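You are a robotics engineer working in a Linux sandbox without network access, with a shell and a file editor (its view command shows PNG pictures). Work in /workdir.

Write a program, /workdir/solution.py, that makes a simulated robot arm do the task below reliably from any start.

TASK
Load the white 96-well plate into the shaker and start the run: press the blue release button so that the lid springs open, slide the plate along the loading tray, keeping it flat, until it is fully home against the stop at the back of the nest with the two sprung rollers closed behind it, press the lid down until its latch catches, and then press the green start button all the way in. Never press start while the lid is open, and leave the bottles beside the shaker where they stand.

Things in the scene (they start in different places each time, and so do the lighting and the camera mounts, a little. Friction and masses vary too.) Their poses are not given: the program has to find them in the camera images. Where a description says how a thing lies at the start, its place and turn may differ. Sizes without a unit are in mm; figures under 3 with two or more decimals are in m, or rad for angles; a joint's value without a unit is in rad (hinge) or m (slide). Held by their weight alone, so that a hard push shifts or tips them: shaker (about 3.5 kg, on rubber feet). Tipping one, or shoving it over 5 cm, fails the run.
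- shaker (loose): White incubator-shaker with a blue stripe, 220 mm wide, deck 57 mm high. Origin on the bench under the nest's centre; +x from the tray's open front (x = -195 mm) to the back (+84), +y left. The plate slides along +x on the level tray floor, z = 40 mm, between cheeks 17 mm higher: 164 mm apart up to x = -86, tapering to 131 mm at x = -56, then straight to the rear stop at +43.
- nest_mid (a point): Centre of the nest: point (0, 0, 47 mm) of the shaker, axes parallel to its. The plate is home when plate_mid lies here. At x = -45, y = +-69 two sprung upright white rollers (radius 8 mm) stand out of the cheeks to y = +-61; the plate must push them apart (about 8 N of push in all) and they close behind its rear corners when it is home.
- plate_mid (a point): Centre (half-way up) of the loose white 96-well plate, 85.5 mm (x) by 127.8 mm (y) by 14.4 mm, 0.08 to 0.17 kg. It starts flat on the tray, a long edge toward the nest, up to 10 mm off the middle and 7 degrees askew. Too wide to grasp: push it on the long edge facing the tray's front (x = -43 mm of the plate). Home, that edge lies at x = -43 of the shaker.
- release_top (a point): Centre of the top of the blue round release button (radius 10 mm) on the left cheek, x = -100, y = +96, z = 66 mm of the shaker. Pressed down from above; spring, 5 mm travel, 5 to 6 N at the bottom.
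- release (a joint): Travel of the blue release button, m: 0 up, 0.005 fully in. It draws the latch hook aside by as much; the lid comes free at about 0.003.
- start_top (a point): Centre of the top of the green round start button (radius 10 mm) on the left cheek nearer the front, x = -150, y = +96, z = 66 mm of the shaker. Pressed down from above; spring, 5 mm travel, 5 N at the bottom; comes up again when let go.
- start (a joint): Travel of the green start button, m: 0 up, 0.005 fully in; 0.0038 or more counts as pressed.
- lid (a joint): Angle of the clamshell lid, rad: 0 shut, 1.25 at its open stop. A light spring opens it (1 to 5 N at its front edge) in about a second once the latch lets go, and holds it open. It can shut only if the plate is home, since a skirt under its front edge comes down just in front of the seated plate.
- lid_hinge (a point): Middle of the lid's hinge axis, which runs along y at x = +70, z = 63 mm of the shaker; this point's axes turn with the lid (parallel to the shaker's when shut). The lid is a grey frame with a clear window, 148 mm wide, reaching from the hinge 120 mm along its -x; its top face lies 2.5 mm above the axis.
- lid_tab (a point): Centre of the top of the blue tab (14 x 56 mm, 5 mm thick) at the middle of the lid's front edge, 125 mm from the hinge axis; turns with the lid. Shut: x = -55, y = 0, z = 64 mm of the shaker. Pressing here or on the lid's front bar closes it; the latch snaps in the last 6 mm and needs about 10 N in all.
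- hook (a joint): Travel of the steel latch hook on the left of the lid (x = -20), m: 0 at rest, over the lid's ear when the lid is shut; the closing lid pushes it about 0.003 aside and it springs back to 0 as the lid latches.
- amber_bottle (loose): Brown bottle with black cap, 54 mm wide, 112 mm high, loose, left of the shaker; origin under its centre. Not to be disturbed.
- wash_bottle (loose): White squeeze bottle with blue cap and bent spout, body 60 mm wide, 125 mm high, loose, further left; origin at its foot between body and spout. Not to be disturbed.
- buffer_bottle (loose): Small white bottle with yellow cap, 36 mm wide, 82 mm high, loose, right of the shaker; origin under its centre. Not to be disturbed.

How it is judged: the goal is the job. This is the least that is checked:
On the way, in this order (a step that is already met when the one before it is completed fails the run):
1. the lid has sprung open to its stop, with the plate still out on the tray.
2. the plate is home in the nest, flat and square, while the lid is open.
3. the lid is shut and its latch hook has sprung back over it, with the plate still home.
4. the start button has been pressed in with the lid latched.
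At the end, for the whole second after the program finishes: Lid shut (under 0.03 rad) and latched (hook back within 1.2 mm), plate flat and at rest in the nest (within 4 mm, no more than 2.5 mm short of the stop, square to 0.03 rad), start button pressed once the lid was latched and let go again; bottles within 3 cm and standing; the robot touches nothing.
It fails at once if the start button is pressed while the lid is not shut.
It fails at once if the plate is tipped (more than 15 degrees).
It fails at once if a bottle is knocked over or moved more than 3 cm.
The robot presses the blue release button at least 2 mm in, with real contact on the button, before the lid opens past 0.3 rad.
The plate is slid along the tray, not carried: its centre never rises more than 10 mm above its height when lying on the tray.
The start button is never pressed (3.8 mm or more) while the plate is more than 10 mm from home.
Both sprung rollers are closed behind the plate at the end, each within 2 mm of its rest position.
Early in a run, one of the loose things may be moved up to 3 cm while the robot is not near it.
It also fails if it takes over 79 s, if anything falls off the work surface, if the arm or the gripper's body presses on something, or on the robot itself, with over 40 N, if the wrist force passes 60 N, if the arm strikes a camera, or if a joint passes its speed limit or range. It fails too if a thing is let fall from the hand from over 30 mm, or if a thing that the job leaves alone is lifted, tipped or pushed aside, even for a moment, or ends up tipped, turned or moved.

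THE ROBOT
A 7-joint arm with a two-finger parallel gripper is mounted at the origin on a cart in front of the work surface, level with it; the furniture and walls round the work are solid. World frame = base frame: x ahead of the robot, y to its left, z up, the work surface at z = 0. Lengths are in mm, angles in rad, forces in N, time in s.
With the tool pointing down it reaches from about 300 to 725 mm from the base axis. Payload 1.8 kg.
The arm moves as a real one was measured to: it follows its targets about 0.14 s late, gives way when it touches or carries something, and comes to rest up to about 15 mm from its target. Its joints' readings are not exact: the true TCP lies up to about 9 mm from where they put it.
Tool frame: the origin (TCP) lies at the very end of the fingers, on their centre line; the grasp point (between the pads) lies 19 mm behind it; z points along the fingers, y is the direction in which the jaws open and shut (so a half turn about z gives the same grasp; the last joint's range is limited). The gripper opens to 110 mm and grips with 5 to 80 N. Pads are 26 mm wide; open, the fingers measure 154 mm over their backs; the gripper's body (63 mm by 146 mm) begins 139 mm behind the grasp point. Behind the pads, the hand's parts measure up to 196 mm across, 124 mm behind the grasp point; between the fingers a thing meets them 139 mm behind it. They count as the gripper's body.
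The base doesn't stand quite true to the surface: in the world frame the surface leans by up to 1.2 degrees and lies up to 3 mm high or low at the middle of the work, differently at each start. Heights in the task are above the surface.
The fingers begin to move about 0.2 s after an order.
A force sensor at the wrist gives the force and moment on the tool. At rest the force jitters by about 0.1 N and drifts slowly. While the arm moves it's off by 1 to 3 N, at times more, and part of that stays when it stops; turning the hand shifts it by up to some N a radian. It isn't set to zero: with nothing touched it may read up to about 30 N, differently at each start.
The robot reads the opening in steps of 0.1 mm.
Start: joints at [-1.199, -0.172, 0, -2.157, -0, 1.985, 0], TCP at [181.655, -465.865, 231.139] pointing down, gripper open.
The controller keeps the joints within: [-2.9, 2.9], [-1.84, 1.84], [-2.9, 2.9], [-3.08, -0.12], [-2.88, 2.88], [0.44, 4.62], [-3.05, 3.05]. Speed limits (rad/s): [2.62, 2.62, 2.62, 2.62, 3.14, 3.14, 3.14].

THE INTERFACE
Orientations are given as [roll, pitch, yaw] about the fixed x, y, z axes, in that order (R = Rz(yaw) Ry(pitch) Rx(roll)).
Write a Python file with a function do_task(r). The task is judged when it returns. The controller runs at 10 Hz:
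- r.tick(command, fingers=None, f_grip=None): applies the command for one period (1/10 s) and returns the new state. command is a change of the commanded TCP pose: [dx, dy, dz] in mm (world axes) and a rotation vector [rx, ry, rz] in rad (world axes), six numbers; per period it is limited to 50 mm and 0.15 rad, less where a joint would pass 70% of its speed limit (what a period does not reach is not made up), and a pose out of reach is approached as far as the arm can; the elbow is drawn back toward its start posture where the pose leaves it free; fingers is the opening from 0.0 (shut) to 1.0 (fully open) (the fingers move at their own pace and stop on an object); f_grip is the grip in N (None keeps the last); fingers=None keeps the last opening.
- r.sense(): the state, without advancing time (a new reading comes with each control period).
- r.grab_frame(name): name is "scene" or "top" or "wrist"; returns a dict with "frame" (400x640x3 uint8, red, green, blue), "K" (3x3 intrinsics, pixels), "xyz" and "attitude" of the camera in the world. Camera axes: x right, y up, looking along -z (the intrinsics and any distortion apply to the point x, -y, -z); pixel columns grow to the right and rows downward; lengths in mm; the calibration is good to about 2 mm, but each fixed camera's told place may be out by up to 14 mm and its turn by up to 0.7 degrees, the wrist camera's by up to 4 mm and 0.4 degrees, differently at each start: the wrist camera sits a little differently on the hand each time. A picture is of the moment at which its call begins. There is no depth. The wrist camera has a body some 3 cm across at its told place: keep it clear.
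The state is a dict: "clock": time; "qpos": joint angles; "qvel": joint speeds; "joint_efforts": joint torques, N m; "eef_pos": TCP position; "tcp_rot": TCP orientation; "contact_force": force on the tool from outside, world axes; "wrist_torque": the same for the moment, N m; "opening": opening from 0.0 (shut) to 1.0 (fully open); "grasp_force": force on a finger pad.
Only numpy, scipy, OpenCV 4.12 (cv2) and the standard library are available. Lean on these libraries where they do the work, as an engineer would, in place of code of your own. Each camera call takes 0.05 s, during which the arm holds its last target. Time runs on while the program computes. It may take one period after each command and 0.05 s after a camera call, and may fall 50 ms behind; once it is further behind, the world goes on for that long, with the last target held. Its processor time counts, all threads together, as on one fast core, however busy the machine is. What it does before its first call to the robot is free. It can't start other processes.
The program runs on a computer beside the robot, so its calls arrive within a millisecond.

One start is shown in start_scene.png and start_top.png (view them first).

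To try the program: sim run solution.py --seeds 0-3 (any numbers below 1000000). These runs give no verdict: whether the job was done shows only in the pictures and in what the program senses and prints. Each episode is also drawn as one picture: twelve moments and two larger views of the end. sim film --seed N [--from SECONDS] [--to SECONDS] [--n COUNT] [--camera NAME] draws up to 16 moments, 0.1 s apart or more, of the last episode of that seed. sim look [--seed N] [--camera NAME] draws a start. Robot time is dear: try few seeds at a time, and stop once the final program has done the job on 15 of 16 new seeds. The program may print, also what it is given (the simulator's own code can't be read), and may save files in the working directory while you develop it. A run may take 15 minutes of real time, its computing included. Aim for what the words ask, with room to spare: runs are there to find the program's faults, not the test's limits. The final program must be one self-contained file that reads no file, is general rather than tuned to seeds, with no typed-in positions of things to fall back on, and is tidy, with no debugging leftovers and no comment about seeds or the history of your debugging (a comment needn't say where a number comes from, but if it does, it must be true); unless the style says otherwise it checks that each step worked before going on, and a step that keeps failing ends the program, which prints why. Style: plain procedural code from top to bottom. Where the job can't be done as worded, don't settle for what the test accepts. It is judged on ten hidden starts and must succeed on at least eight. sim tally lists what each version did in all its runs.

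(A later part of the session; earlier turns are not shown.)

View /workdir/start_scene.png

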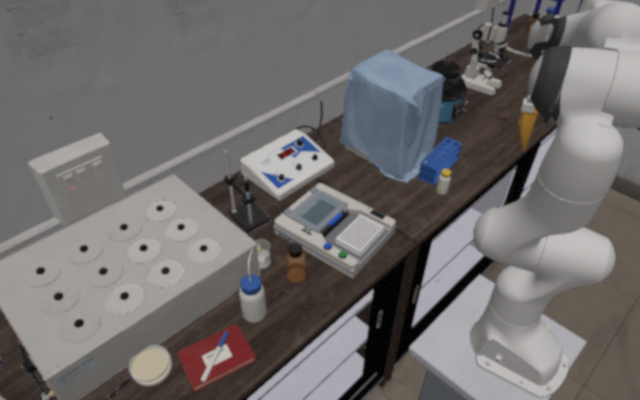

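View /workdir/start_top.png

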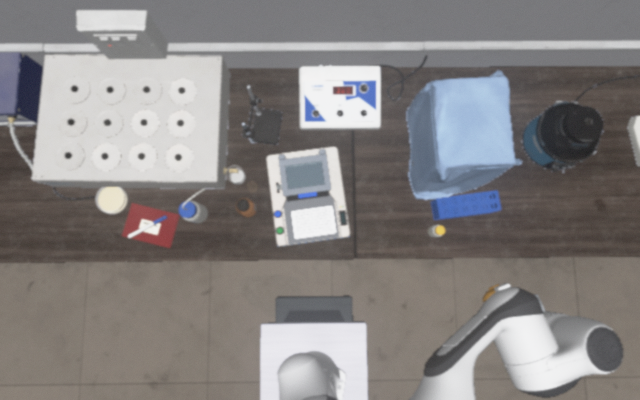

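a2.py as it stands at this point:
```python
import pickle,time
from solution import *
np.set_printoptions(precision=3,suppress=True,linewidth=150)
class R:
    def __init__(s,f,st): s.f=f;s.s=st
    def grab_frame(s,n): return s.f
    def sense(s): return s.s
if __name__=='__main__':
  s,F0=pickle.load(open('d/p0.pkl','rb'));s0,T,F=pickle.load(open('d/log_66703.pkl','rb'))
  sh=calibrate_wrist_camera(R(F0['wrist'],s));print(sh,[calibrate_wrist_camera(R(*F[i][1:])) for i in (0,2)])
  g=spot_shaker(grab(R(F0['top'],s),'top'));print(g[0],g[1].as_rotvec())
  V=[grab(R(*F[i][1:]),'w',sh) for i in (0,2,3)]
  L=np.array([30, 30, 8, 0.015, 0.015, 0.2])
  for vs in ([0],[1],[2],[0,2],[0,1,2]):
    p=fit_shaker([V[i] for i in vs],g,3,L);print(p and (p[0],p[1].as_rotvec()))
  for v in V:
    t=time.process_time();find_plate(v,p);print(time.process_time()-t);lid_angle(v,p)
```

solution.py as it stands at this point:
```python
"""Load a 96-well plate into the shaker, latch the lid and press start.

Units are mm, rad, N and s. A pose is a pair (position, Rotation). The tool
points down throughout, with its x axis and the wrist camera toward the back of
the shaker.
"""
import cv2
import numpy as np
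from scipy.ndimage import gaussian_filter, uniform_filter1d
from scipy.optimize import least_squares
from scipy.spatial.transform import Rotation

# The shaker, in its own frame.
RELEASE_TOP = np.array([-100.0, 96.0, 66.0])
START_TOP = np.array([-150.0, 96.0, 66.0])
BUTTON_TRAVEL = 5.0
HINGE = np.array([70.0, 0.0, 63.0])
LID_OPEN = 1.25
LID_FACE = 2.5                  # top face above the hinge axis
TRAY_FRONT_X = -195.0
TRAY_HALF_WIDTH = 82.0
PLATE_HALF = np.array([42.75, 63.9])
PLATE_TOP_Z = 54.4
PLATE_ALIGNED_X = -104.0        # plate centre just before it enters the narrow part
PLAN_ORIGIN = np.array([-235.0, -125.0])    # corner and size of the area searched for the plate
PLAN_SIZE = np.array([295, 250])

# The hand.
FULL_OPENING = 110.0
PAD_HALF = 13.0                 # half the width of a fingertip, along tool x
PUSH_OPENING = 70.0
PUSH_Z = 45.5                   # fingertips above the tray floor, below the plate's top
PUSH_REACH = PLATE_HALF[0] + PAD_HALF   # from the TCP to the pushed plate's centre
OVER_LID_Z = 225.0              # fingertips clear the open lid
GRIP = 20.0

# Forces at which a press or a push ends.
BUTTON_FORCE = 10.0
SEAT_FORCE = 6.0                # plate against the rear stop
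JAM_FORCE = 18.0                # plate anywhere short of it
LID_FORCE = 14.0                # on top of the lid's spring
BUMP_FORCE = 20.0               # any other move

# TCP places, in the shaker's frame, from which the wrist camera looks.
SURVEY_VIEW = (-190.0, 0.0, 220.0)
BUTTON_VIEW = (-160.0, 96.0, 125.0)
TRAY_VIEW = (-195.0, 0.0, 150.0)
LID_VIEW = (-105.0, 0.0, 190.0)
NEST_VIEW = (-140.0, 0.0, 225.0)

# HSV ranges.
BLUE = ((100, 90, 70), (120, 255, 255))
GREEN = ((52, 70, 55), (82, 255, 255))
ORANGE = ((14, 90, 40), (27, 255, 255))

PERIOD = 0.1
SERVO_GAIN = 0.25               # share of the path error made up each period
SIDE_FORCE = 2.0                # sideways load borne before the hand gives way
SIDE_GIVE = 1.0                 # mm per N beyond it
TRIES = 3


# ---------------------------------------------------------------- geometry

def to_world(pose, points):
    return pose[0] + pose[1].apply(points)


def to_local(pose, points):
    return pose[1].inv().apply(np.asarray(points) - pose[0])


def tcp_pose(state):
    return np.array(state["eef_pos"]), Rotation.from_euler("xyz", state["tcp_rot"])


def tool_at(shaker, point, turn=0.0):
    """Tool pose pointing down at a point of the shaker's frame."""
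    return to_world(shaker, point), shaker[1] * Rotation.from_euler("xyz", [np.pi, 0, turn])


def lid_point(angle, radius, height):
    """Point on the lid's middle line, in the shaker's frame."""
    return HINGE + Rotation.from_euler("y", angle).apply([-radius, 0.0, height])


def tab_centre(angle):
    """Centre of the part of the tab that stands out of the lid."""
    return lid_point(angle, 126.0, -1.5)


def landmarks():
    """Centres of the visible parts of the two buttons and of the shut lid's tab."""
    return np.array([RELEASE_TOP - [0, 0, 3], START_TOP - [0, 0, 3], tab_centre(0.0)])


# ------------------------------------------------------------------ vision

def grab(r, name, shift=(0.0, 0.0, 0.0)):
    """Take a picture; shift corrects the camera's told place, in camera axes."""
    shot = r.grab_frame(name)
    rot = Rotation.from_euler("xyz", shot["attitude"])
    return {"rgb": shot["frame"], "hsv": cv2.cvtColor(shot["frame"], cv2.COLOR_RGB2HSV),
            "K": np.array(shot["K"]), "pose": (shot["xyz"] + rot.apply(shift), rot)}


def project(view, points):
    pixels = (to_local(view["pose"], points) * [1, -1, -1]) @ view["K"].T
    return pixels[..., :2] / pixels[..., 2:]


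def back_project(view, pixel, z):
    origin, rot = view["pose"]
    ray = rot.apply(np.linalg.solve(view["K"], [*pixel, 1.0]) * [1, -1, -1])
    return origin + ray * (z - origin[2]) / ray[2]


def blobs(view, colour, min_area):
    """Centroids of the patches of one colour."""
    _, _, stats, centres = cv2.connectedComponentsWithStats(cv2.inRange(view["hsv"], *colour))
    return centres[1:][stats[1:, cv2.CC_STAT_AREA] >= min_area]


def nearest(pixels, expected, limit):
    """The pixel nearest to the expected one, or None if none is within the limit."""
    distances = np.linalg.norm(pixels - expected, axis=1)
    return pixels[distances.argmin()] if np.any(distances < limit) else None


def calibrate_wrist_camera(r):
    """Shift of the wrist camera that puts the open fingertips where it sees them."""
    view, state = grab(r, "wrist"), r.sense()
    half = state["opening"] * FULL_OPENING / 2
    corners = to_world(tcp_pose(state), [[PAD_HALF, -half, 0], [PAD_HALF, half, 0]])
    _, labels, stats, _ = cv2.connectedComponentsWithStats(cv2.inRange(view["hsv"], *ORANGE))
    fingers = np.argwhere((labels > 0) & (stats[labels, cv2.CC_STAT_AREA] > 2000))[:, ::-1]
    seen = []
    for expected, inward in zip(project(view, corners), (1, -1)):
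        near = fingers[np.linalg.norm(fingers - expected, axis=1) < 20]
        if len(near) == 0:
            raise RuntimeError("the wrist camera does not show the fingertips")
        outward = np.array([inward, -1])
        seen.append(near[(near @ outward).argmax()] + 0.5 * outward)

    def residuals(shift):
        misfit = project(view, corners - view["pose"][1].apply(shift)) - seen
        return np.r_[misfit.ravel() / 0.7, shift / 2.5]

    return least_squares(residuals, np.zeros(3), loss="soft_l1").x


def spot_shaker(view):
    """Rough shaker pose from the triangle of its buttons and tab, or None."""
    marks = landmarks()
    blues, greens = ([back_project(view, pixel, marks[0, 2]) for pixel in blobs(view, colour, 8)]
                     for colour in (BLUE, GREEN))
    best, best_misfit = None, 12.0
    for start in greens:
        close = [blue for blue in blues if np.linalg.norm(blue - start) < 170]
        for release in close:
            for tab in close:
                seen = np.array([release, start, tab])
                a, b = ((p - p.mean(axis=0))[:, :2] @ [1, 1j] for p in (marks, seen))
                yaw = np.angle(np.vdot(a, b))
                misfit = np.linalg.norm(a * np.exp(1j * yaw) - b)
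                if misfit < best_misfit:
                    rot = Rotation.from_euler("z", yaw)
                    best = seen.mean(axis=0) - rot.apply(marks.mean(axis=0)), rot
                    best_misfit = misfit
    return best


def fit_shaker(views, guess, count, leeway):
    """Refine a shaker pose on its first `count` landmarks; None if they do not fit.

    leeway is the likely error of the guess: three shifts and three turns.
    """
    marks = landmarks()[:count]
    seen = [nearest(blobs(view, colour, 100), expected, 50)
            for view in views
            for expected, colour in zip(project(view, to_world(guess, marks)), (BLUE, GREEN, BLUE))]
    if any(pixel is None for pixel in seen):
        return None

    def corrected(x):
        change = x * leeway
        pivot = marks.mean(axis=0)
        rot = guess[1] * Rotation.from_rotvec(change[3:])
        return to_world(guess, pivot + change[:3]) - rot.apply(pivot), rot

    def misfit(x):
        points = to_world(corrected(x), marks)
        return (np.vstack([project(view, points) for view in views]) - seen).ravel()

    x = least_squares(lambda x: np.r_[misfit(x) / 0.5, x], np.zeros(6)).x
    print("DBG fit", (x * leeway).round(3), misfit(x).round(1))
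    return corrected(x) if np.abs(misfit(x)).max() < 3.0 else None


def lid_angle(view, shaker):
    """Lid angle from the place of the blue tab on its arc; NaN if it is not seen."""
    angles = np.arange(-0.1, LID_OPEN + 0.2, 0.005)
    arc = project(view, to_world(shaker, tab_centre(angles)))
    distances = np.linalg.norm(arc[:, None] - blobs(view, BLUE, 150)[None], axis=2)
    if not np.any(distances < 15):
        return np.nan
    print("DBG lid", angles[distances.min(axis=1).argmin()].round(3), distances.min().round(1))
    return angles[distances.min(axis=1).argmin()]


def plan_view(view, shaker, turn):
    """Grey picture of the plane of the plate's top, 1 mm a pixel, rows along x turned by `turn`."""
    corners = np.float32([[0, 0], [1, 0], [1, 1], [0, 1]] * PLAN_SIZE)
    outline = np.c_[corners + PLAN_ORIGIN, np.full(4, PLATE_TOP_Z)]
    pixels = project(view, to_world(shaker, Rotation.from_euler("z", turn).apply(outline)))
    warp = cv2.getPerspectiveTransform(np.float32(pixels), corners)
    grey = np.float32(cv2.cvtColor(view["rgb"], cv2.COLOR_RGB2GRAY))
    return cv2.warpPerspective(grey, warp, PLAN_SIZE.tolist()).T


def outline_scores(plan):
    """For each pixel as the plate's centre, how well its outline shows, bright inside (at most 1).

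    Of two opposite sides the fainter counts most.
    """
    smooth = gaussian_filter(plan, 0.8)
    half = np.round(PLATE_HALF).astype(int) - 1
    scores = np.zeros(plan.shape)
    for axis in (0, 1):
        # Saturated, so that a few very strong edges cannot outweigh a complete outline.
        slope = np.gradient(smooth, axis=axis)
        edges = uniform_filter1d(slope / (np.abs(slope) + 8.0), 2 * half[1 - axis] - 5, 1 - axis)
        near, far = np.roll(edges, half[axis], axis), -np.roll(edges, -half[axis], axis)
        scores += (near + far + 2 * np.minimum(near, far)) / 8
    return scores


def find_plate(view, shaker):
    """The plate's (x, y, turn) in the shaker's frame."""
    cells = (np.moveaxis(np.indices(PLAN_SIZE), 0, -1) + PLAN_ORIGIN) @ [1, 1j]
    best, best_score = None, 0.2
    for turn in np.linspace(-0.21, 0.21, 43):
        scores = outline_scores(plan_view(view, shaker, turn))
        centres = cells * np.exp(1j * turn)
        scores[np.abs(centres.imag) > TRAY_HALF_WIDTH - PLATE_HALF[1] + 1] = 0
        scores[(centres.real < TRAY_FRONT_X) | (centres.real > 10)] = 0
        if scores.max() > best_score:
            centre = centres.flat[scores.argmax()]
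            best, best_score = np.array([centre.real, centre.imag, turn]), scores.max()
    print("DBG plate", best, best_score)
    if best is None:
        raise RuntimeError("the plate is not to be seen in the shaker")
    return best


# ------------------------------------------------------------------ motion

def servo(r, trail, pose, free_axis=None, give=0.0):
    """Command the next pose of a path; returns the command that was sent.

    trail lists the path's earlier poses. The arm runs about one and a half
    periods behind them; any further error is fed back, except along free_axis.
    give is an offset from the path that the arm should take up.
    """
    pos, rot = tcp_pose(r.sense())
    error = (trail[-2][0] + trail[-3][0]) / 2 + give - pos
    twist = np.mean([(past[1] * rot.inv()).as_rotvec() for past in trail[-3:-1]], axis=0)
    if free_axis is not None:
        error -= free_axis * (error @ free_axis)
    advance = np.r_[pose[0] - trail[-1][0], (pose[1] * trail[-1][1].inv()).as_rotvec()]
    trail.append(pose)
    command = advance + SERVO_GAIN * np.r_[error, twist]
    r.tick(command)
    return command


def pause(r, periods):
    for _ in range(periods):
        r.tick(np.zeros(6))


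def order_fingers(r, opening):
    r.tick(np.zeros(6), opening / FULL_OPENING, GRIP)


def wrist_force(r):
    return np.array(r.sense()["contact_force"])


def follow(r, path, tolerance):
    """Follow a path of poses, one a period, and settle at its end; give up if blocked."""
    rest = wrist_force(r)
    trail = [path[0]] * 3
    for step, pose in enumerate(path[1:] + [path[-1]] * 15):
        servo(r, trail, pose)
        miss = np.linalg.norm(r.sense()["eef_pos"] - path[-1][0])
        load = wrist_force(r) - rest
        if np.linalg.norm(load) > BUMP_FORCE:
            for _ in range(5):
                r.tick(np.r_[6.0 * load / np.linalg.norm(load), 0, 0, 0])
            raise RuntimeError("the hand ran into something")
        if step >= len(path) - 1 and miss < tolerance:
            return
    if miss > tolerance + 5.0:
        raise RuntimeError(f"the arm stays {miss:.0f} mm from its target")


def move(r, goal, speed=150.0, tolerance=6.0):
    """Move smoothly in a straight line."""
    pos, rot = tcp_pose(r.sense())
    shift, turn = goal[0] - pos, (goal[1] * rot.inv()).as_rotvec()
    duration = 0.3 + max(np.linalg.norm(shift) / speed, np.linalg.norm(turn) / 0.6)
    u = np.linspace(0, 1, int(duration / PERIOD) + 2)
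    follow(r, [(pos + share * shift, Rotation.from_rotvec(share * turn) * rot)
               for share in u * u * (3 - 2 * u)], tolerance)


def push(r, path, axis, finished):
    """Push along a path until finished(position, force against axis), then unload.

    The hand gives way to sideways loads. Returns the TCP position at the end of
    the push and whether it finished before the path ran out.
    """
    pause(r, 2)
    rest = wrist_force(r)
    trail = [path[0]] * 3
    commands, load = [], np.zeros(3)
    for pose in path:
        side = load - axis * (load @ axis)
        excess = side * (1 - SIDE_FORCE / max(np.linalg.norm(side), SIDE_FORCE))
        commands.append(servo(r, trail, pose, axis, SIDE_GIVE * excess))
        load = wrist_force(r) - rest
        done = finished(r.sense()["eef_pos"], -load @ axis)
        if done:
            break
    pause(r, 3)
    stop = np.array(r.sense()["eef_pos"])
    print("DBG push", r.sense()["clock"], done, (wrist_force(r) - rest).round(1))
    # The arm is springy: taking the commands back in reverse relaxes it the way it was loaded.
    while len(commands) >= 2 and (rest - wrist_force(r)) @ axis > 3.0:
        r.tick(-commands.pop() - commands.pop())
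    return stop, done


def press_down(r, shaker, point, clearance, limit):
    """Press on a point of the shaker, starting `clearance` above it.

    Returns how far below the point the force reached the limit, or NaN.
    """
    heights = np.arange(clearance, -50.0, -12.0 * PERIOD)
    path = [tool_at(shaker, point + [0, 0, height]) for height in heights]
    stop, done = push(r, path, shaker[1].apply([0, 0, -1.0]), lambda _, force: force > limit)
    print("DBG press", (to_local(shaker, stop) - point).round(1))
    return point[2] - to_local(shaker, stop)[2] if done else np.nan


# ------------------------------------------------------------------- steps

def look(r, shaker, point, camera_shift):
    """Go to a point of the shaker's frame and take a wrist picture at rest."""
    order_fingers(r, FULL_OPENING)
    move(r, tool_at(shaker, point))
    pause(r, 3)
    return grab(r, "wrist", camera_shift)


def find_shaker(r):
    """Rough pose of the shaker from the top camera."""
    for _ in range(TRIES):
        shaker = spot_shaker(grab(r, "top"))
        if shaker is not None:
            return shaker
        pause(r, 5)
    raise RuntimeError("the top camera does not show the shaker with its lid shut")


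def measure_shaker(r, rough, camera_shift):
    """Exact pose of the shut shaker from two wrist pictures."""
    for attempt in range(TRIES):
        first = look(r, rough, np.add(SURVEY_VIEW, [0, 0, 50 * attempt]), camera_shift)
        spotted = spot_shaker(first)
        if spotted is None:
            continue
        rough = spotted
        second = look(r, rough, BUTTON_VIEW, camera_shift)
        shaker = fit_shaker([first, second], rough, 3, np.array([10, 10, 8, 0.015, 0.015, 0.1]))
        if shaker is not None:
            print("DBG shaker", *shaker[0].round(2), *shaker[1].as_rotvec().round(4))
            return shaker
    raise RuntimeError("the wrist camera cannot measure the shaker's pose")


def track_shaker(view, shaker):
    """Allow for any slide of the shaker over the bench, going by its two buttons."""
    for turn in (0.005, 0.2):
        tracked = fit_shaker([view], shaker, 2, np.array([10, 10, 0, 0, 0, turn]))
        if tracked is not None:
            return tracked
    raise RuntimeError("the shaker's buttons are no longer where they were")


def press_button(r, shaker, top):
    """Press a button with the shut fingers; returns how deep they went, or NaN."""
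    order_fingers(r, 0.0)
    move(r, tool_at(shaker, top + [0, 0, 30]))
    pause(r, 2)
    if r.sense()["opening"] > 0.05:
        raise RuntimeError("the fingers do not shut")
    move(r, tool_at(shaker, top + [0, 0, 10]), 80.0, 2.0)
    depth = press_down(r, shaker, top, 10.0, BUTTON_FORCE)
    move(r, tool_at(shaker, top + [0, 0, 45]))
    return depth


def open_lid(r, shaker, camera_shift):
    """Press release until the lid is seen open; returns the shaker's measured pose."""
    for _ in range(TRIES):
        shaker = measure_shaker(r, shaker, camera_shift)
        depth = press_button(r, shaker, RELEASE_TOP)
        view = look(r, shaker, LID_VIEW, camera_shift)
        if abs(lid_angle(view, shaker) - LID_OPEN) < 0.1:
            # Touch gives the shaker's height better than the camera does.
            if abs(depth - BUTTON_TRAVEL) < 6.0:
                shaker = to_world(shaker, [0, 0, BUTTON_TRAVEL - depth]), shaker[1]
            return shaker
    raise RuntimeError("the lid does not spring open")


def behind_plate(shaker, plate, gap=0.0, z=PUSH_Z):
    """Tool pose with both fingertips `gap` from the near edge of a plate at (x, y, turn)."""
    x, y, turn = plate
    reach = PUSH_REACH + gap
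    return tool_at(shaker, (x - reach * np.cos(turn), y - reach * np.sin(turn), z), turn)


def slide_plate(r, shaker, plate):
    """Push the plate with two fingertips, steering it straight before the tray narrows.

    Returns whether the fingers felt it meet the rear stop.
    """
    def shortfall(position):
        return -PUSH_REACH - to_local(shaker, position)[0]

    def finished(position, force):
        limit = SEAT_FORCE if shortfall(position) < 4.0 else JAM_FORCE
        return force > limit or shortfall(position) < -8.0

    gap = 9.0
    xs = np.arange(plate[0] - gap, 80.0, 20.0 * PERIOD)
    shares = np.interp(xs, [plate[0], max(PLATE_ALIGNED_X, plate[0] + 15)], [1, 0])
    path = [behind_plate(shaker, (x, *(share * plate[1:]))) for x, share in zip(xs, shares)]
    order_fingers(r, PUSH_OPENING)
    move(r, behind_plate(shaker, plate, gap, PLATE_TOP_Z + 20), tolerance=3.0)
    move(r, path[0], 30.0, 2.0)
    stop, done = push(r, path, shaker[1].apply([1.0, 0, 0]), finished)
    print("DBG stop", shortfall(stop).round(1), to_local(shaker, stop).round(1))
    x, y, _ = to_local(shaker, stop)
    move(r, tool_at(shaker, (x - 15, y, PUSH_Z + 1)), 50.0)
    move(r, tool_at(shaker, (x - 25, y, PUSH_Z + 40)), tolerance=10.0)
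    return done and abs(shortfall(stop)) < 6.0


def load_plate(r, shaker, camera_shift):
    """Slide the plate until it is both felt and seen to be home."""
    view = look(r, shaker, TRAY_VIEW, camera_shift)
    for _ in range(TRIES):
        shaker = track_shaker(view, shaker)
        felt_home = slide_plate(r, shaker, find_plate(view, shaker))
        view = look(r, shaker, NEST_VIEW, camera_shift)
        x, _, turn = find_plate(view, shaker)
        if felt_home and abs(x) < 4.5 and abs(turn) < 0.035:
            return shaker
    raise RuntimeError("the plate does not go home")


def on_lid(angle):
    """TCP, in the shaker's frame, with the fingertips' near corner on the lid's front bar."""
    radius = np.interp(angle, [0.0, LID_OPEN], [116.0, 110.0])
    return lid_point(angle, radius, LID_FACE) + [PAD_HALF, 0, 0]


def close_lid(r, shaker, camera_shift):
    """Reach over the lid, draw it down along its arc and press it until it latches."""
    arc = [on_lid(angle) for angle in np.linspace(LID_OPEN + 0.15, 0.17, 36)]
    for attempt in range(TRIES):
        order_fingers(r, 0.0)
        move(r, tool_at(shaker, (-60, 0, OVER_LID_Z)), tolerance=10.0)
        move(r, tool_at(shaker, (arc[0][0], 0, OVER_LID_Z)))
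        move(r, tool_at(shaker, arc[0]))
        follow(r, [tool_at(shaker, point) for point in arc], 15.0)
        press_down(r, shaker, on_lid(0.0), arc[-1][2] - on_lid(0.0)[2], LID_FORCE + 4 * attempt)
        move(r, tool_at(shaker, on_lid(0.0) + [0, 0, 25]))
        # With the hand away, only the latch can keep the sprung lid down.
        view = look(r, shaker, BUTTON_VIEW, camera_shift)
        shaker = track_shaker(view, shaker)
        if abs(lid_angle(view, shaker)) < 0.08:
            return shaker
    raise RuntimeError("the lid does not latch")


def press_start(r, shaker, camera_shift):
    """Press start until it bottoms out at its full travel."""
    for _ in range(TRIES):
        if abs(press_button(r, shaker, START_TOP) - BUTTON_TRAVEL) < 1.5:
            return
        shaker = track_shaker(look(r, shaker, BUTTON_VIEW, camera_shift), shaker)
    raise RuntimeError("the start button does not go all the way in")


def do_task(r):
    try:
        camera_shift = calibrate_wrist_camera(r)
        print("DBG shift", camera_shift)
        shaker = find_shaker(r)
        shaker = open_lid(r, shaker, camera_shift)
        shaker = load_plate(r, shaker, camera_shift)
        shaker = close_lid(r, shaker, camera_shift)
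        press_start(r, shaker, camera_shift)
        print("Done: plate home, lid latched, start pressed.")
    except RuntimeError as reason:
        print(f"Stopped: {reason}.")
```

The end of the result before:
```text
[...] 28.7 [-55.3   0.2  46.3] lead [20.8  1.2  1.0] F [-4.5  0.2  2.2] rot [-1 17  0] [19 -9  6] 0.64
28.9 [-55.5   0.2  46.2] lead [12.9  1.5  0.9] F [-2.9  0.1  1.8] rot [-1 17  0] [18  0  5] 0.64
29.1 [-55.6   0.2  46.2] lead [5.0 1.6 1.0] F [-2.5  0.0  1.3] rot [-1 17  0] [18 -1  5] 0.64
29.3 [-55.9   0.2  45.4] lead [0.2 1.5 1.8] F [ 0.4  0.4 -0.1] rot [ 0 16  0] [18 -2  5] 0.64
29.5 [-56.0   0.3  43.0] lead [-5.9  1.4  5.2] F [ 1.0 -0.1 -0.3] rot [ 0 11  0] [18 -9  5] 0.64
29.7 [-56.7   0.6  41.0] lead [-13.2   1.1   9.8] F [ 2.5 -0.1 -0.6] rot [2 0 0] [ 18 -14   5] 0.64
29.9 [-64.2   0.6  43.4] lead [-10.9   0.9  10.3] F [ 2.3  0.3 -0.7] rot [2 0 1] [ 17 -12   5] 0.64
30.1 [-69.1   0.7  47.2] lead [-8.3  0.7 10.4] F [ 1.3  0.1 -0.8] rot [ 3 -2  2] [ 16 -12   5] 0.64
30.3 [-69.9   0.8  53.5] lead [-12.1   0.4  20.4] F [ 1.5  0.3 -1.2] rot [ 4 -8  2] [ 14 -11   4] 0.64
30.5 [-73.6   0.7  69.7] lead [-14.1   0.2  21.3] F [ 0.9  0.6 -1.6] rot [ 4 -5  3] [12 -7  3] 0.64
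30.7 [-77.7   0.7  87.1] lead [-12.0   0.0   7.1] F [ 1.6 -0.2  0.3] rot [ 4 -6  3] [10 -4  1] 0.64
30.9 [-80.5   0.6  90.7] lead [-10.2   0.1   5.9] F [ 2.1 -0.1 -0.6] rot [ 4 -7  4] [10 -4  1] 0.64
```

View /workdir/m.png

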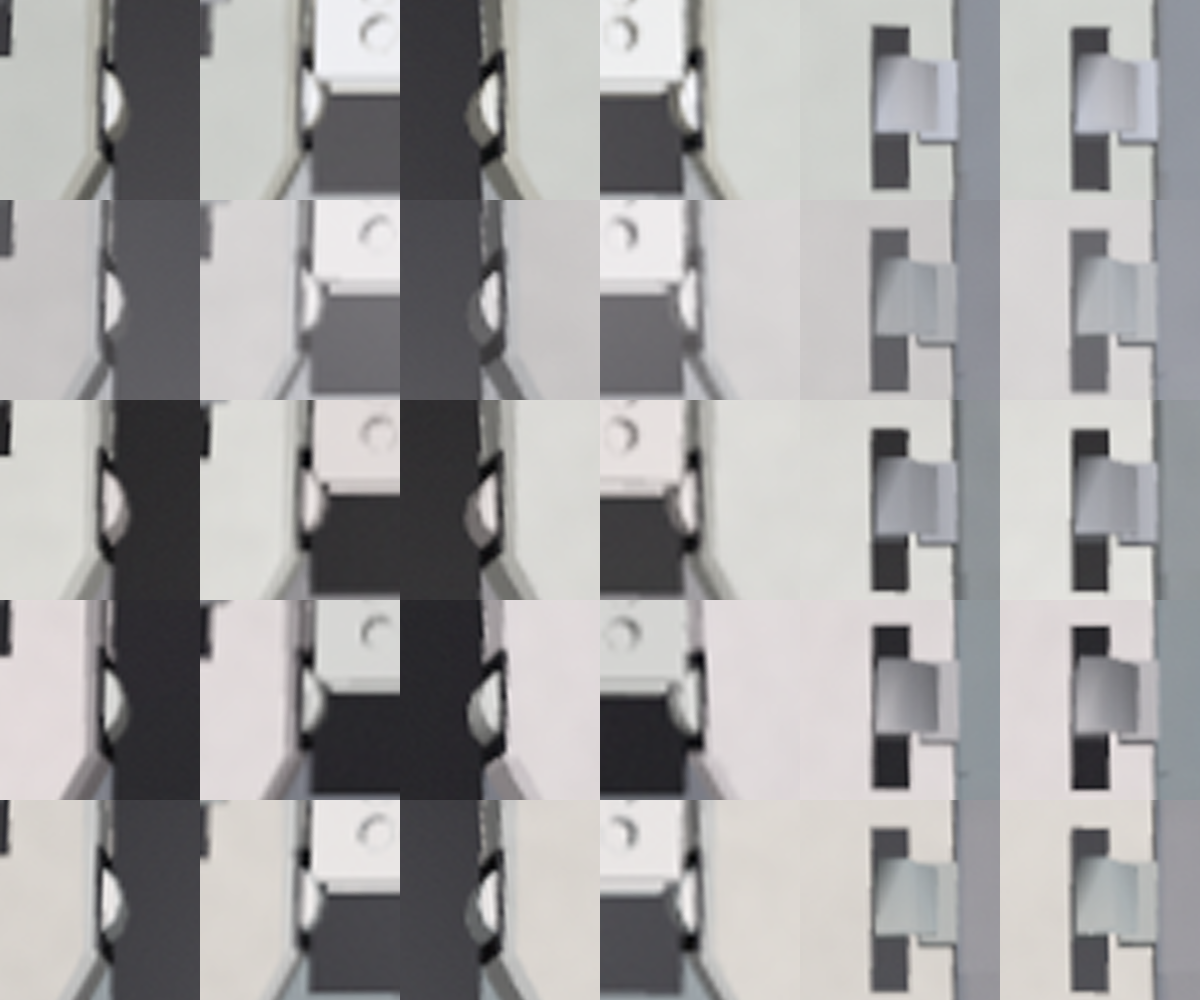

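```bash
cd /workdir; cat > a7.py <<'E'
import glob,io,contextlib
from a2 import *
for fn in sorted(glob.glob('d/log_*')):
    s0,T,F=pickle.load(open(fn,'rb'))
    sh=calibrate_wrist_camera(R(*F[0][1:]));V=[grab(R(*f[1:]),'w',sh if f[0]=='wrist' else (0,0,0)) for f in F]
    with contextlib.redirect_stdout(io.StringIO()): p=fit_shaker(V[2:4],spot_shaker(V[2]),3,np.array([10, 10, 8, 0.015, 0.015, 0.1]))
    g=spot_shaker(V[1])
    def at(v,P): u=project(v,P).round().astype(int);return v['hsv'][u[:,1],u[:,0]]
    tips=at(V[0],to_world(tcp_pose(F[0][2]),[[9,-57,0],[9,57,0],[20,-50,0],[20,50,0]]))
    m=np.array([at(V[i],to_world(p,landmarks())) for i in(2,3)]).min(0)
    b=blobs(V[1],((5,110,70),(16,255,200)),30);b=[to_local(g,back_project(V[1],u,70)) for u in b];b=min(b,key=lambda q:np.linalg.norm(q-[-100,200,70])) if len(b) else np.zeros(3)
    print(fn[6:11],'tipS',tips[:,1],'wristS',m[:,1],'top',at(V[1],to_world(g,landmarks())).tolist(),'dtop',(p[0]-g[0])[:2].round(),'amber',b[:2].round())
E
python3 a7.py
```

```text
02544 tipS [181 178  30  31] wristS [153 125 159] top [[108, 161, 241], [69, 120, 235], [107, 160, 239]] dtop [9. 2.] amber [-238.  308.]
10657 tipS [177 173  37  37] wristS [155 133 162] top [[110, 156, 219], [67, 130, 216], [110, 163, 214]] dtop [6. 8.] amber [-160.  241.]
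17083 tipS [172 172  30  32] wristS [142 136 149] top [[109, 152, 226], [68, 126, 216], [110, 152, 216]] dtop [ 7. 12.] amber [-56. 232.]
18046 tipS [179 175  27  32] wristS [153 128 175] top [[110, 168, 221], [68, 132, 186], [111, 174, 214]] dtop [-3. -3.] amber [-176.  313.]
28632 tipS [172 168  39  41] wristS [168 139 168] top [[108, 162, 241], [70, 129, 234], [108, 164, 239]] dtop [5. 1.] amber [-181.  230.]
36695 tipS [178 176  30  31] wristS [165 134 157] top [[110, 150, 235], [69, 122, 218], [111, 146, 230]] dtop [8. 5.] amber [0. 0.]
37727 tipS [111 141  33  36] wristS [135 116 127] top [[108, 152, 241], [69, 127, 232], [108, 149, 240]] dtop [-6. -4.] amber [-172.  272.]
43528 tipS [138 150  35  41] wristS [151 128 149] top [[107, 159, 243], [68, 134, 220], [107, 161, 241]] dtop [18. -4.] amber [-49. 261.]
56248 tipS [177 172  39  40] wristS [153 137 162] top [[109, 148, 225], [67, 116, 180], [110, 146, 225]] dtop [ 8. -2.] amber [-183.  246.]
58580 tipS [168 171  30  29] wristS [185 152 184] top [[110, 181, 231], [68, 142, 189], [110, 180, 229]] dtop [24.  1.] amber [-139.  262.]
66703 tipS [158 141  37  42] wristS [144 127 148] top [[109, 172, 226], [66, 139, 189], [109, 169, 225]] dtop [ 17. -15.] amber [-56. 189.]
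93100 tipS [178 180  31  35] wristS [153 139 152] top [[108, 156, 239], [69, 126, 223], [108, 154, 237]] dtop [ 7. -8.] amber [-128.  243.]
```

```bash
cd /workdir; grep -c DBG solution.py; cp solution.py s_dbg.py; python3 - <<'E'
s=open('solution.py').read()
def rep(a,b):
    global s
    assert s.count(a)==1,a
    s=s.replace(a,b)
s=''.join(l for l in s.splitlines(True) if 'DBG' not in l)
rep("((14, 90, 40)","((14, 75, 40)")
rep('np.zeros(3), loss="soft_l1")','np.zeros(3), bounds=(-6, 6), loss="soft_l1")')
rep("BUTTON_VIEW = (-160.0, 96.0, 125.0)","BUTTON_VIEW = (-160.0, 96.0, OVER_BOTTLES_Z)")
rep("GRIP = 20.0\n","OVER_BOTTLES_Z = 150.0          # open fingers clear the bottles\nGRIP = 20.0\n")
rep('''    move(r, tool_at(shaker, top + [0, 0, 30]))
    pause(r, 2)
    if r.sense()["opening"] > 0.05:
        raise RuntimeError("the fingers do not shut")
''','''    pause(r, 3)
    move(r, tool_at(shaker, top + [0, 0, 30]))
    if r.sense()["opening"] > 0.05:
        raise RuntimeError("the fingers do not shut")
''')
rep("move(r, tool_at(shaker, top + [0, 0, 45]))","move(r, tool_at(shaker, (top[0], top[1], OVER_BOTTLES_Z)), tolerance=10.0)")
rep('''        if abs(lid_angle(view, shaker) - LID_OPEN) < 0.1:
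''','''        angle = lid_angle(view, shaker)
        print(f"Release pressed {depth:.1f} mm; lid at {angle:.2f} rad.")
        if abs(angle - LID_OPEN) < 0.1:
''')
rep('''    Returns whether the fingers felt it meet the rear stop.''','''    Returns how far short of home the fingers felt it stop, or NaN.''')
rep("    return done and abs(shortfall(stop)) < 6.0","    return shortfall(stop) if done else np.nan")
rep('''        felt_home = slide_plate(r, shaker, find_plate(view, shaker))
''','''        plate = find_plate(view, shaker)
        print(f"Plate found at x {plate[0]:.0f}, y {plate[1]:.0f} mm, turned {plate[2]:.2f} rad.")
        short = slide_plate(r, shaker, plate)
''')
rep("        if felt_home and abs(x)",'''        print(f"Plate stopped {short:.1f} mm from home; seen at x {x:.0f} mm, turned {turn:.2f} rad.")
        if abs(short) < 4.0 and abs(x)''')
rep('''        if abs(lid_angle(view, shaker)) < 0.08:
''','''        angle = lid_angle(view, shaker)
        print(f"Lid let go; it stays at {angle:.2f} rad.")
        if abs(angle) < 0.08:
''')
rep('''        if abs(press_button(r, shaker, START_TOP) - BUTTON_TRAVEL) < 1.5:
''','''        depth = press_button(r, shaker, START_TOP)
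        print(f"Start pressed {depth:.1f} mm.")
        if abs(depth - BUTTON_TRAVEL) < 1.5:
''')
rep("(x - 15, y, PUSH_Z + 1)","(x - 15, y, PUSH_Z + 3)")
open('solution.py','w').write(s)
open('f1.py','w').write(s+'''
_sp=slide_plate;_pb=press_button;_n=[0,0]
def slide_plate(r,sh,p):
    global JAM_FORCE
    JAM_FORCE=18. if _n[0] else 4.;_n[0]+=1
    return _sp(r,sh,p)
def press_button(r,sh,top):
    _n[1]+=1
    return _pb(r,sh,top+[25,0,0] if _n[1]==1 else top)
''')
open('f2.py','w').write(s+'''
_pd=press_down
def press_down(r,sh,p,c,limit): return _pd(r,sh,p,c,1.5 if limit==LID_FORCE else limit)
''')
E
sim run f1.py --seeds 13; sim run f2.py --seeds 14; cat solution.py
```

```text
8
seed 13: ran (78.93 s, 0.73 s of it while the program computed)
  peaks (forces smoothed over 0.04 s; joint_speed as a share of its limit): {'wrist_N': 16.46, 'joint_speed': 0.27}
  printed:
    Release pressed 9.1 mm; lid at -0.04 rad.
    Release pressed 5.5 mm; lid at 1.25 rad.
    Plate found at x -140, y 2 mm, turned -0.10 rad.
    Plate stopped 89.4 mm from home; seen at x -88 mm, turned 0.01 rad.
    Plate found at x -88, y 0 mm, turned 0.01 rad.
    Plate stopped 0.6 mm from home; seen at x -1 mm, turned 0.00 rad.
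    Lid let go; it stays at 0.02 rad.
    Start pressed 4.6 mm.
    Done: plate home, lid latched, start pressed.
seed 13 drawn, picture: /workdir/pics/film_15_13.png
1 run
seed 14: ran (72.55 s, 0.3 s of it while the program computed)
  peaks (forces smoothed over 0.04 s; joint_speed as a share of its limit): {'wrist_N': 19.68, 'joint_speed': 0.28}
  printed:
    Release pressed 7.1 mm; lid at 1.24 rad.
    Plate found at x -131, y 0 mm, turned 0.05 rad.
    Plate stopped 0.2 mm from home; seen at x 0 mm, turned 0.00 rad.
    Lid let go; it stays at nan rad.
    Lid let go; it stays at 0.04 rad.
    Start pressed 5.2 mm.
    Done: plate home, lid latched, start pressed.
seed 14 drawn, picture: /workdir/pics/film_16_14.png
1 run
"""Load a 96-well plate into the shaker, latch the lid and press start.

Units are mm, rad, N and s. A pose is a pair (position, Rotation). The tool
points down throughout, with its x axis and the wrist camera toward the back of
the shaker.
"""
import cv2
import numpy as np
from scipy.ndimage import gaussian_filter, uniform_filter1d
from scipy.optimize import least_squares
from scipy.spatial.transform import Rotation

# The shaker, in its own frame.
RELEASE_TOP = np.array([-100.0, 96.0, 66.0])
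START_TOP = np.array([-150.0, 96.0, 66.0])
BUTTON_TRAVEL = 5.0
HINGE = np.array([70.0, 0.0, 63.0])
LID_OPEN = 1.25
LID_FACE = 2.5                  # top face above the hinge axis
TRAY_FRONT_X = -195.0
TRAY_HALF_WIDTH = 82.0
PLATE_HALF = np.array([42.75, 63.9])
PLATE_TOP_Z = 54.4
PLATE_ALIGNED_X = -104.0        # plate centre just before it enters the narrow part
PLAN_ORIGIN = np.array([-235.0, -125.0])    # corner and size of the area searched for the plate
PLAN_SIZE = np.array([295, 250])

# The hand.
FULL_OPENING = 110.0
PAD_HALF = 13.0                 # half the width of a fingertip, along tool x
PUSH_OPENING = 70.0
PUSH_Z = 45.5                   # fingertips above the tray floor, below the plate's top
PUSH_REACH = PLATE_HALF[0] + PAD_HALF   # from the TCP to the pushed plate's centre
OVER_LID_Z = 225.0              # fingertips clear the open lid
OVER_BOTTLES_Z = 150.0          # open fingers clear the bottles
GRIP = 20.0

# Forces at which a press or a push ends.
BUTTON_FORCE = 10.0
SEAT_FORCE = 6.0                # plate against the rear stop
JAM_FORCE = 18.0                # plate anywhere short of it
LID_FORCE = 14.0                # on top of the lid's spring
BUMP_FORCE = 20.0               # any other move

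# TCP places, in the shaker's frame, from which the wrist camera looks.
SURVEY_VIEW = (-190.0, 0.0, 220.0)
BUTTON_VIEW = (-160.0, 96.0, OVER_BOTTLES_Z)
TRAY_VIEW = (-195.0, 0.0, 150.0)
LID_VIEW = (-105.0, 0.0, 190.0)
NEST_VIEW = (-140.0, 0.0, 225.0)

# HSV ranges.
BLUE = ((100, 90, 70), (120, 255, 255))
GREEN = ((52, 70, 55), (82, 255, 255))
ORANGE = ((14, 75, 40), (27, 255, 255))

PERIOD = 0.1
SERVO_GAIN = 0.25               # share of the path error made up each period
SIDE_FORCE = 2.0                # sideways load borne before the hand gives way
SIDE_GIVE = 1.0                 # mm per N beyond it
TRIES = 3


# ---------------------------------------------------------------- geometry

def to_world(pose, points):
    return pose[0] + pose[1].apply(points)


def to_local(pose, points):
    return pose[1].inv().apply(np.asarray(points) - pose[0])


def tcp_pose(state):
    return np.array(state["eef_pos"]), Rotation.from_euler("xyz", state["tcp_rot"])


def tool_at(shaker, point, turn=0.0):
    """Tool pose pointing down at a point of the shaker's frame."""
    return to_world(shaker, point), shaker[1] * Rotation.from_euler("xyz", [np.pi, 0, turn])


def lid_point(angle, radius, height):
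    """Point on the lid's middle line, in the shaker's frame."""
    return HINGE + Rotation.from_euler("y", angle).apply([-radius, 0.0, height])


def tab_centre(angle):
    """Centre of the part of the tab that stands out of the lid."""
    return lid_point(angle, 126.0, -1.5)


def landmarks():
    """Centres of the visible parts of the two buttons and of the shut lid's tab."""
    return np.array([RELEASE_TOP - [0, 0, 3], START_TOP - [0, 0, 3], tab_centre(0.0)])


# ------------------------------------------------------------------ vision

def grab(r, name, shift=(0.0, 0.0, 0.0)):
    """Take a picture; shift corrects the camera's told place, in camera axes."""
    shot = r.grab_frame(name)
    rot = Rotation.from_euler("xyz", shot["attitude"])
    return {"rgb": shot["frame"], "hsv": cv2.cvtColor(shot["frame"], cv2.COLOR_RGB2HSV),
            "K": np.array(shot["K"]), "pose": (shot["xyz"] + rot.apply(shift), rot)}


def project(view, points):
    pixels = (to_local(view["pose"], points) * [1, -1, -1]) @ view["K"].T
    return pixels[..., :2] / pixels[..., 2:]


def back_project(view, pixel, z):
    origin, rot = view["pose"]
    ray = rot.apply(np.linalg.solve(view["K"], [*pixel, 1.0]) * [1, -1, -1])
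    return origin + ray * (z - origin[2]) / ray[2]


def blobs(view, colour, min_area):
    """Centroids of the patches of one colour."""
    _, _, stats, centres = cv2.connectedComponentsWithStats(cv2.inRange(view["hsv"], *colour))
    return centres[1:][stats[1:, cv2.CC_STAT_AREA] >= min_area]


def nearest(pixels, expected, limit):
    """The pixel nearest to the expected one, or None if none is within the limit."""
    distances = np.linalg.norm(pixels - expected, axis=1)
    return pixels[distances.argmin()] if np.any(distances < limit) else None


def calibrate_wrist_camera(r):
    """Shift of the wrist camera that puts the open fingertips where it sees them."""
    view, state = grab(r, "wrist"), r.sense()
    half = state["opening"] * FULL_OPENING / 2
    corners = to_world(tcp_pose(state), [[PAD_HALF, -half, 0], [PAD_HALF, half, 0]])
    _, labels, stats, _ = cv2.connectedComponentsWithStats(cv2.inRange(view["hsv"], *ORANGE))
    fingers = np.argwhere((labels > 0) & (stats[labels, cv2.CC_STAT_AREA] > 2000))[:, ::-1]
    seen = []
    for expected, inward in zip(project(view, corners), (1, -1)):
        near = fingers[np.linalg.norm(fingers - expected, axis=1) < 20]
        if len(near) == 0:
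            raise RuntimeError("the wrist camera does not show the fingertips")
        outward = np.array([inward, -1])
        seen.append(near[(near @ outward).argmax()] + 0.5 * outward)

    def residuals(shift):
        misfit = project(view, corners - view["pose"][1].apply(shift)) - seen
        return np.r_[misfit.ravel() / 0.7, shift / 2.5]

    return least_squares(residuals, np.zeros(3), bounds=(-6, 6), loss="soft_l1").x


def spot_shaker(view):
    """Rough shaker pose from the triangle of its buttons and tab, or None."""
    marks = landmarks()
    blues, greens = ([back_project(view, pixel, marks[0, 2]) for pixel in blobs(view, colour, 8)]
                     for colour in (BLUE, GREEN))
    best, best_misfit = None, 12.0
    for start in greens:
        close = [blue for blue in blues if np.linalg.norm(blue - start) < 170]
        for release in close:
            for tab in close:
                seen = np.array([release, start, tab])
                a, b = ((p - p.mean(axis=0))[:, :2] @ [1, 1j] for p in (marks, seen))
                yaw = np.angle(np.vdot(a, b))
                misfit = np.linalg.norm(a * np.exp(1j * yaw) - b)
                if misfit < best_misfit:
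                    rot = Rotation.from_euler("z", yaw)
                    best = seen.mean(axis=0) - rot.apply(marks.mean(axis=0)), rot
                    best_misfit = misfit
    return best


def fit_shaker(views, guess, count, leeway):
    """Refine a shaker pose on its first `count` landmarks; None if they do not fit.

    leeway is the likely error of the guess: three shifts and three turns.
    """
    marks = landmarks()[:count]
    seen = [nearest(blobs(view, colour, 100), expected, 50)
            for view in views
            for expected, colour in zip(project(view, to_world(guess, marks)), (BLUE, GREEN, BLUE))]
    if any(pixel is None for pixel in seen):
        return None

    def corrected(x):
        change = x * leeway
        pivot = marks.mean(axis=0)
        rot = guess[1] * Rotation.from_rotvec(change[3:])
        return to_world(guess, pivot + change[:3]) - rot.apply(pivot), rot

    def misfit(x):
        points = to_world(corrected(x), marks)
        return (np.vstack([project(view, points) for view in views]) - seen).ravel()

    x = least_squares(lambda x: np.r_[misfit(x) / 0.5, x], np.zeros(6)).x
    return corrected(x) if np.abs(misfit(x)).max() < 3.0 else None


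def lid_angle(view, shaker):
    """Lid angle from the place of the blue tab on its arc; NaN if it is not seen."""
    angles = np.arange(-0.1, LID_OPEN + 0.2, 0.005)
    arc = project(view, to_world(shaker, tab_centre(angles)))
    distances = np.linalg.norm(arc[:, None] - blobs(view, BLUE, 150)[None], axis=2)
    if not np.any(distances < 15):
        return np.nan
    return angles[distances.min(axis=1).argmin()]


def plan_view(view, shaker, turn):
    """Grey picture of the plane of the plate's top, 1 mm a pixel, rows along x turned by `turn`."""
    corners = np.float32([[0, 0], [1, 0], [1, 1], [0, 1]] * PLAN_SIZE)
    outline = np.c_[corners + PLAN_ORIGIN, np.full(4, PLATE_TOP_Z)]
    pixels = project(view, to_world(shaker, Rotation.from_euler("z", turn).apply(outline)))
    warp = cv2.getPerspectiveTransform(np.float32(pixels), corners)
    grey = np.float32(cv2.cvtColor(view["rgb"], cv2.COLOR_RGB2GRAY))
    return cv2.warpPerspective(grey, warp, PLAN_SIZE.tolist()).T


def outline_scores(plan):
    """For each pixel as the plate's centre, how well its outline shows, bright inside (at most 1).

    Of two opposite sides the fainter counts most.
    """
    smooth = gaussian_filter(plan, 0.8)
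    half = np.round(PLATE_HALF).astype(int) - 1
    scores = np.zeros(plan.shape)
    for axis in (0, 1):
        # Saturated, so that a few very strong edges cannot outweigh a complete outline.
        slope = np.gradient(smooth, axis=axis)
        edges = uniform_filter1d(slope / (np.abs(slope) + 8.0), 2 * half[1 - axis] - 5, 1 - axis)
        near, far = np.roll(edges, half[axis], axis), -np.roll(edges, -half[axis], axis)
        scores += (near + far + 2 * np.minimum(near, far)) / 8
    return scores


def find_plate(view, shaker):
    """The plate's (x, y, turn) in the shaker's frame."""
    cells = (np.moveaxis(np.indices(PLAN_SIZE), 0, -1) + PLAN_ORIGIN) @ [1, 1j]
    best, best_score = None, 0.2
    for turn in np.linspace(-0.21, 0.21, 43):
        scores = outline_scores(plan_view(view, shaker, turn))
        centres = cells * np.exp(1j * turn)
        scores[np.abs(centres.imag) > TRAY_HALF_WIDTH - PLATE_HALF[1] + 1] = 0
        scores[(centres.real < TRAY_FRONT_X) | (centres.real > 10)] = 0
        if scores.max() > best_score:
            centre = centres.flat[scores.argmax()]
            best, best_score = np.array([centre.real, centre.imag, turn]), scores.max()
    if best is None:
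        raise RuntimeError("the plate is not to be seen in the shaker")
    return best


# ------------------------------------------------------------------ motion

def servo(r, trail, pose, free_axis=None, give=0.0):
    """Command the next pose of a path; returns the command that was sent.

    trail lists the path's earlier poses. The arm runs about one and a half
    periods behind them; any further error is fed back, except along free_axis.
    give is an offset from the path that the arm should take up.
    """
    pos, rot = tcp_pose(r.sense())
    error = (trail[-2][0] + trail[-3][0]) / 2 + give - pos
    twist = np.mean([(past[1] * rot.inv()).as_rotvec() for past in trail[-3:-1]], axis=0)
    if free_axis is not None:
        error -= free_axis * (error @ free_axis)
    advance = np.r_[pose[0] - trail[-1][0], (pose[1] * trail[-1][1].inv()).as_rotvec()]
    trail.append(pose)
    command = advance + SERVO_GAIN * np.r_[error, twist]
    r.tick(command)
    return command


def pause(r, periods):
    for _ in range(periods):
        r.tick(np.zeros(6))


def order_fingers(r, opening):
    r.tick(np.zeros(6), opening / FULL_OPENING, GRIP)


def wrist_force(r):
    return np.array(r.sense()["contact_force"])


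def follow(r, path, tolerance):
    """Follow a path of poses, one a period, and settle at its end; give up if blocked."""
    rest = wrist_force(r)
    trail = [path[0]] * 3
    for step, pose in enumerate(path[1:] + [path[-1]] * 15):
        servo(r, trail, pose)
        miss = np.linalg.norm(r.sense()["eef_pos"] - path[-1][0])
        load = wrist_force(r) - rest
        if np.linalg.norm(load) > BUMP_FORCE:
            for _ in range(5):
                r.tick(np.r_[6.0 * load / np.linalg.norm(load), 0, 0, 0])
            raise RuntimeError("the hand ran into something")
        if step >= len(path) - 1 and miss < tolerance:
            return
    if miss > tolerance + 5.0:
        raise RuntimeError(f"the arm stays {miss:.0f} mm from its target")


def move(r, goal, speed=150.0, tolerance=6.0):
    """Move smoothly in a straight line."""
    pos, rot = tcp_pose(r.sense())
    shift, turn = goal[0] - pos, (goal[1] * rot.inv()).as_rotvec()
    duration = 0.3 + max(np.linalg.norm(shift) / speed, np.linalg.norm(turn) / 0.6)
    u = np.linspace(0, 1, int(duration / PERIOD) + 2)
    follow(r, [(pos + share * shift, Rotation.from_rotvec(share * turn) * rot)
               for share in u * u * (3 - 2 * u)], tolerance)


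def push(r, path, axis, finished):
    """Push along a path until finished(position, force against axis), then unload.

    The hand gives way to sideways loads. Returns the TCP position at the end of
    the push and whether it finished before the path ran out.
    """
    pause(r, 2)
    rest = wrist_force(r)
    trail = [path[0]] * 3
    commands, load = [], np.zeros(3)
    for pose in path:
        side = load - axis * (load @ axis)
        excess = side * (1 - SIDE_FORCE / max(np.linalg.norm(side), SIDE_FORCE))
        commands.append(servo(r, trail, pose, axis, SIDE_GIVE * excess))
        load = wrist_force(r) - rest
        done = finished(r.sense()["eef_pos"], -load @ axis)
        if done:
            break
    pause(r, 3)
    stop = np.array(r.sense()["eef_pos"])
    # The arm is springy: taking the commands back in reverse relaxes it the way it was loaded.
    while len(commands) >= 2 and (rest - wrist_force(r)) @ axis > 3.0:
        r.tick(-commands.pop() - commands.pop())
    return stop, done


def press_down(r, shaker, point, clearance, limit):
    """Press on a point of the shaker, starting `clearance` above it.

    Returns how far below the point the force reached the limit, or NaN.
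    """
    heights = np.arange(clearance, -50.0, -12.0 * PERIOD)
    path = [tool_at(shaker, point + [0, 0, height]) for height in heights]
    stop, done = push(r, path, shaker[1].apply([0, 0, -1.0]), lambda _, force: force > limit)
    return point[2] - to_local(shaker, stop)[2] if done else np.nan


# ------------------------------------------------------------------- steps

def look(r, shaker, point, camera_shift):
    """Go to a point of the shaker's frame and take a wrist picture at rest."""
    order_fingers(r, FULL_OPENING)
    move(r, tool_at(shaker, point))
    pause(r, 3)
    return grab(r, "wrist", camera_shift)


def find_shaker(r):
    """Rough pose of the shaker from the top camera."""
    for _ in range(TRIES):
        shaker = spot_shaker(grab(r, "top"))
        if shaker is not None:
            return shaker
        pause(r, 5)
    raise RuntimeError("the top camera does not show the shaker with its lid shut")


def measure_shaker(r, rough, camera_shift):
    """Exact pose of the shut shaker from two wrist pictures."""
    for attempt in range(TRIES):
        first = look(r, rough, np.add(SURVEY_VIEW, [0, 0, 50 * attempt]), camera_shift)
        spotted = spot_shaker(first)
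        if spotted is None:
            continue
        rough = spotted
        second = look(r, rough, BUTTON_VIEW, camera_shift)
        shaker = fit_shaker([first, second], rough, 3, np.array([10, 10, 8, 0.015, 0.015, 0.1]))
        if shaker is not None:
            return shaker
    raise RuntimeError("the wrist camera cannot measure the shaker's pose")


def track_shaker(view, shaker):
    """Allow for any slide of the shaker over the bench, going by its two buttons."""
    for turn in (0.005, 0.2):
        tracked = fit_shaker([view], shaker, 2, np.array([10, 10, 0, 0, 0, turn]))
        if tracked is not None:
            return tracked
    raise RuntimeError("the shaker's buttons are no longer where they were")


def press_button(r, shaker, top):
    """Press a button with the shut fingers; returns how deep they went, or NaN."""
    order_fingers(r, 0.0)
    pause(r, 3)
    move(r, tool_at(shaker, top + [0, 0, 30]))
    if r.sense()["opening"] > 0.05:
        raise RuntimeError("the fingers do not shut")
    move(r, tool_at(shaker, top + [0, 0, 10]), 80.0, 2.0)
    depth = press_down(r, shaker, top, 10.0, BUTTON_FORCE)
    move(r, tool_at(shaker, (top[0], top[1], OVER_BOTTLES_Z)), tolerance=10.0)
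    return depth


def open_lid(r, shaker, camera_shift):
    """Press release until the lid is seen open; returns the shaker's measured pose."""
    for _ in range(TRIES):
        shaker = measure_shaker(r, shaker, camera_shift)
        depth = press_button(r, shaker, RELEASE_TOP)
        view = look(r, shaker, LID_VIEW, camera_shift)
        angle = lid_angle(view, shaker)
        print(f"Release pressed {depth:.1f} mm; lid at {angle:.2f} rad.")
        if abs(angle - LID_OPEN) < 0.1:
            # Touch gives the shaker's height better than the camera does.
            if abs(depth - BUTTON_TRAVEL) < 6.0:
                shaker = to_world(shaker, [0, 0, BUTTON_TRAVEL - depth]), shaker[1]
            return shaker
    raise RuntimeError("the lid does not spring open")


def behind_plate(shaker, plate, gap=0.0, z=PUSH_Z):
    """Tool pose with both fingertips `gap` from the near edge of a plate at (x, y, turn)."""
    x, y, turn = plate
    reach = PUSH_REACH + gap
    return tool_at(shaker, (x - reach * np.cos(turn), y - reach * np.sin(turn), z), turn)


def slide_plate(r, shaker, plate):
    """Push the plate with two fingertips, steering it straight before the tray narrows.

    Returns how far short of home the fingers felt it stop, or NaN.
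    """
    def shortfall(position):
        return -PUSH_REACH - to_local(shaker, position)[0]

    def finished(position, force):
        limit = SEAT_FORCE if shortfall(position) < 4.0 else JAM_FORCE
        return force > limit or shortfall(position) < -8.0

    gap = 9.0
    xs = np.arange(plate[0] - gap, 80.0, 20.0 * PERIOD)
    shares = np.interp(xs, [plate[0], max(PLATE_ALIGNED_X, plate[0] + 15)], [1, 0])
    path = [behind_plate(shaker, (x, *(share * plate[1:]))) for x, share in zip(xs, shares)]
    order_fingers(r, PUSH_OPENING)
    move(r, behind_plate(shaker, plate, gap, PLATE_TOP_Z + 20), tolerance=3.0)
    move(r, path[0], 30.0, 2.0)
    stop, done = push(r, path, shaker[1].apply([1.0, 0, 0]), finished)
    x, y, _ = to_local(shaker, stop)
    move(r, tool_at(shaker, (x - 15, y, PUSH_Z + 3)), 50.0)
    move(r, tool_at(shaker, (x - 25, y, PUSH_Z + 40)), tolerance=10.0)
    return shortfall(stop) if done else np.nan


def load_plate(r, shaker, camera_shift):
    """Slide the plate until it is both felt and seen to be home."""
    view = look(r, shaker, TRAY_VIEW, camera_shift)
    for _ in range(TRIES):
        shaker = track_shaker(view, shaker)
        plate = find_plate(view, shaker)
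        print(f"Plate found at x {plate[0]:.0f}, y {plate[1]:.0f} mm, turned {plate[2]:.2f} rad.")
        short = slide_plate(r, shaker, plate)
        view = look(r, shaker, NEST_VIEW, camera_shift)
        x, _, turn = find_plate(view, shaker)
        print(f"Plate stopped {short:.1f} mm from home; seen at x {x:.0f} mm, turned {turn:.2f} rad.")
        if abs(short) < 4.0 and abs(x) < 4.5 and abs(turn) < 0.035:
            return shaker
    raise RuntimeError("the plate does not go home")


def on_lid(angle):
    """TCP, in the shaker's frame, with the fingertips' near corner on the lid's front bar."""
    radius = np.interp(angle, [0.0, LID_OPEN], [116.0, 110.0])
    return lid_point(angle, radius, LID_FACE) + [PAD_HALF, 0, 0]


def close_lid(r, shaker, camera_shift):
    """Reach over the lid, draw it down along its arc and press it until it latches."""
    arc = [on_lid(angle) for angle in np.linspace(LID_OPEN + 0.15, 0.17, 36)]
    for attempt in range(TRIES):
        order_fingers(r, 0.0)
        move(r, tool_at(shaker, (-60, 0, OVER_LID_Z)), tolerance=10.0)
        move(r, tool_at(shaker, (arc[0][0], 0, OVER_LID_Z)))
        move(r, tool_at(shaker, arc[0]))
        follow(r, [tool_at(shaker, point) for point in arc], 15.0)
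        press_down(r, shaker, on_lid(0.0), arc[-1][2] - on_lid(0.0)[2], LID_FORCE + 4 * attempt)
        move(r, tool_at(shaker, on_lid(0.0) + [0, 0, 25]))
        # With the hand away, only the latch can keep the sprung lid down.
        view = look(r, shaker, BUTTON_VIEW, camera_shift)
        shaker = track_shaker(view, shaker)
        angle = lid_angle(view, shaker)
        print(f"Lid let go; it stays at {angle:.2f} rad.")
        if abs(angle) < 0.08:
            return shaker
    raise RuntimeError("the lid does not latch")


def press_start(r, shaker, camera_shift):
    """Press start until it bottoms out at its full travel."""
    for _ in range(TRIES):
        depth = press_button(r, shaker, START_TOP)
        print(f"Start pressed {depth:.1f} mm.")
        if abs(depth - BUTTON_TRAVEL) < 1.5:
            return
        shaker = track_shaker(look(r, shaker, BUTTON_VIEW, camera_shift), shaker)
    raise RuntimeError("the start button does not go all the way in")


def do_task(r):
    try:
        camera_shift = calibrate_wrist_camera(r)
        shaker = find_shaker(r)
        shaker = open_lid(r, shaker, camera_shift)
        shaker = load_plate(r, shaker, camera_shift)
        shaker = close_lid(r, shaker, camera_shift)
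        press_start(r, shaker, camera_shift)
        print("Done: plate home, lid latched, start pressed.")
    except RuntimeError as reason:
        print(f"Stopped: {reason}.")
```

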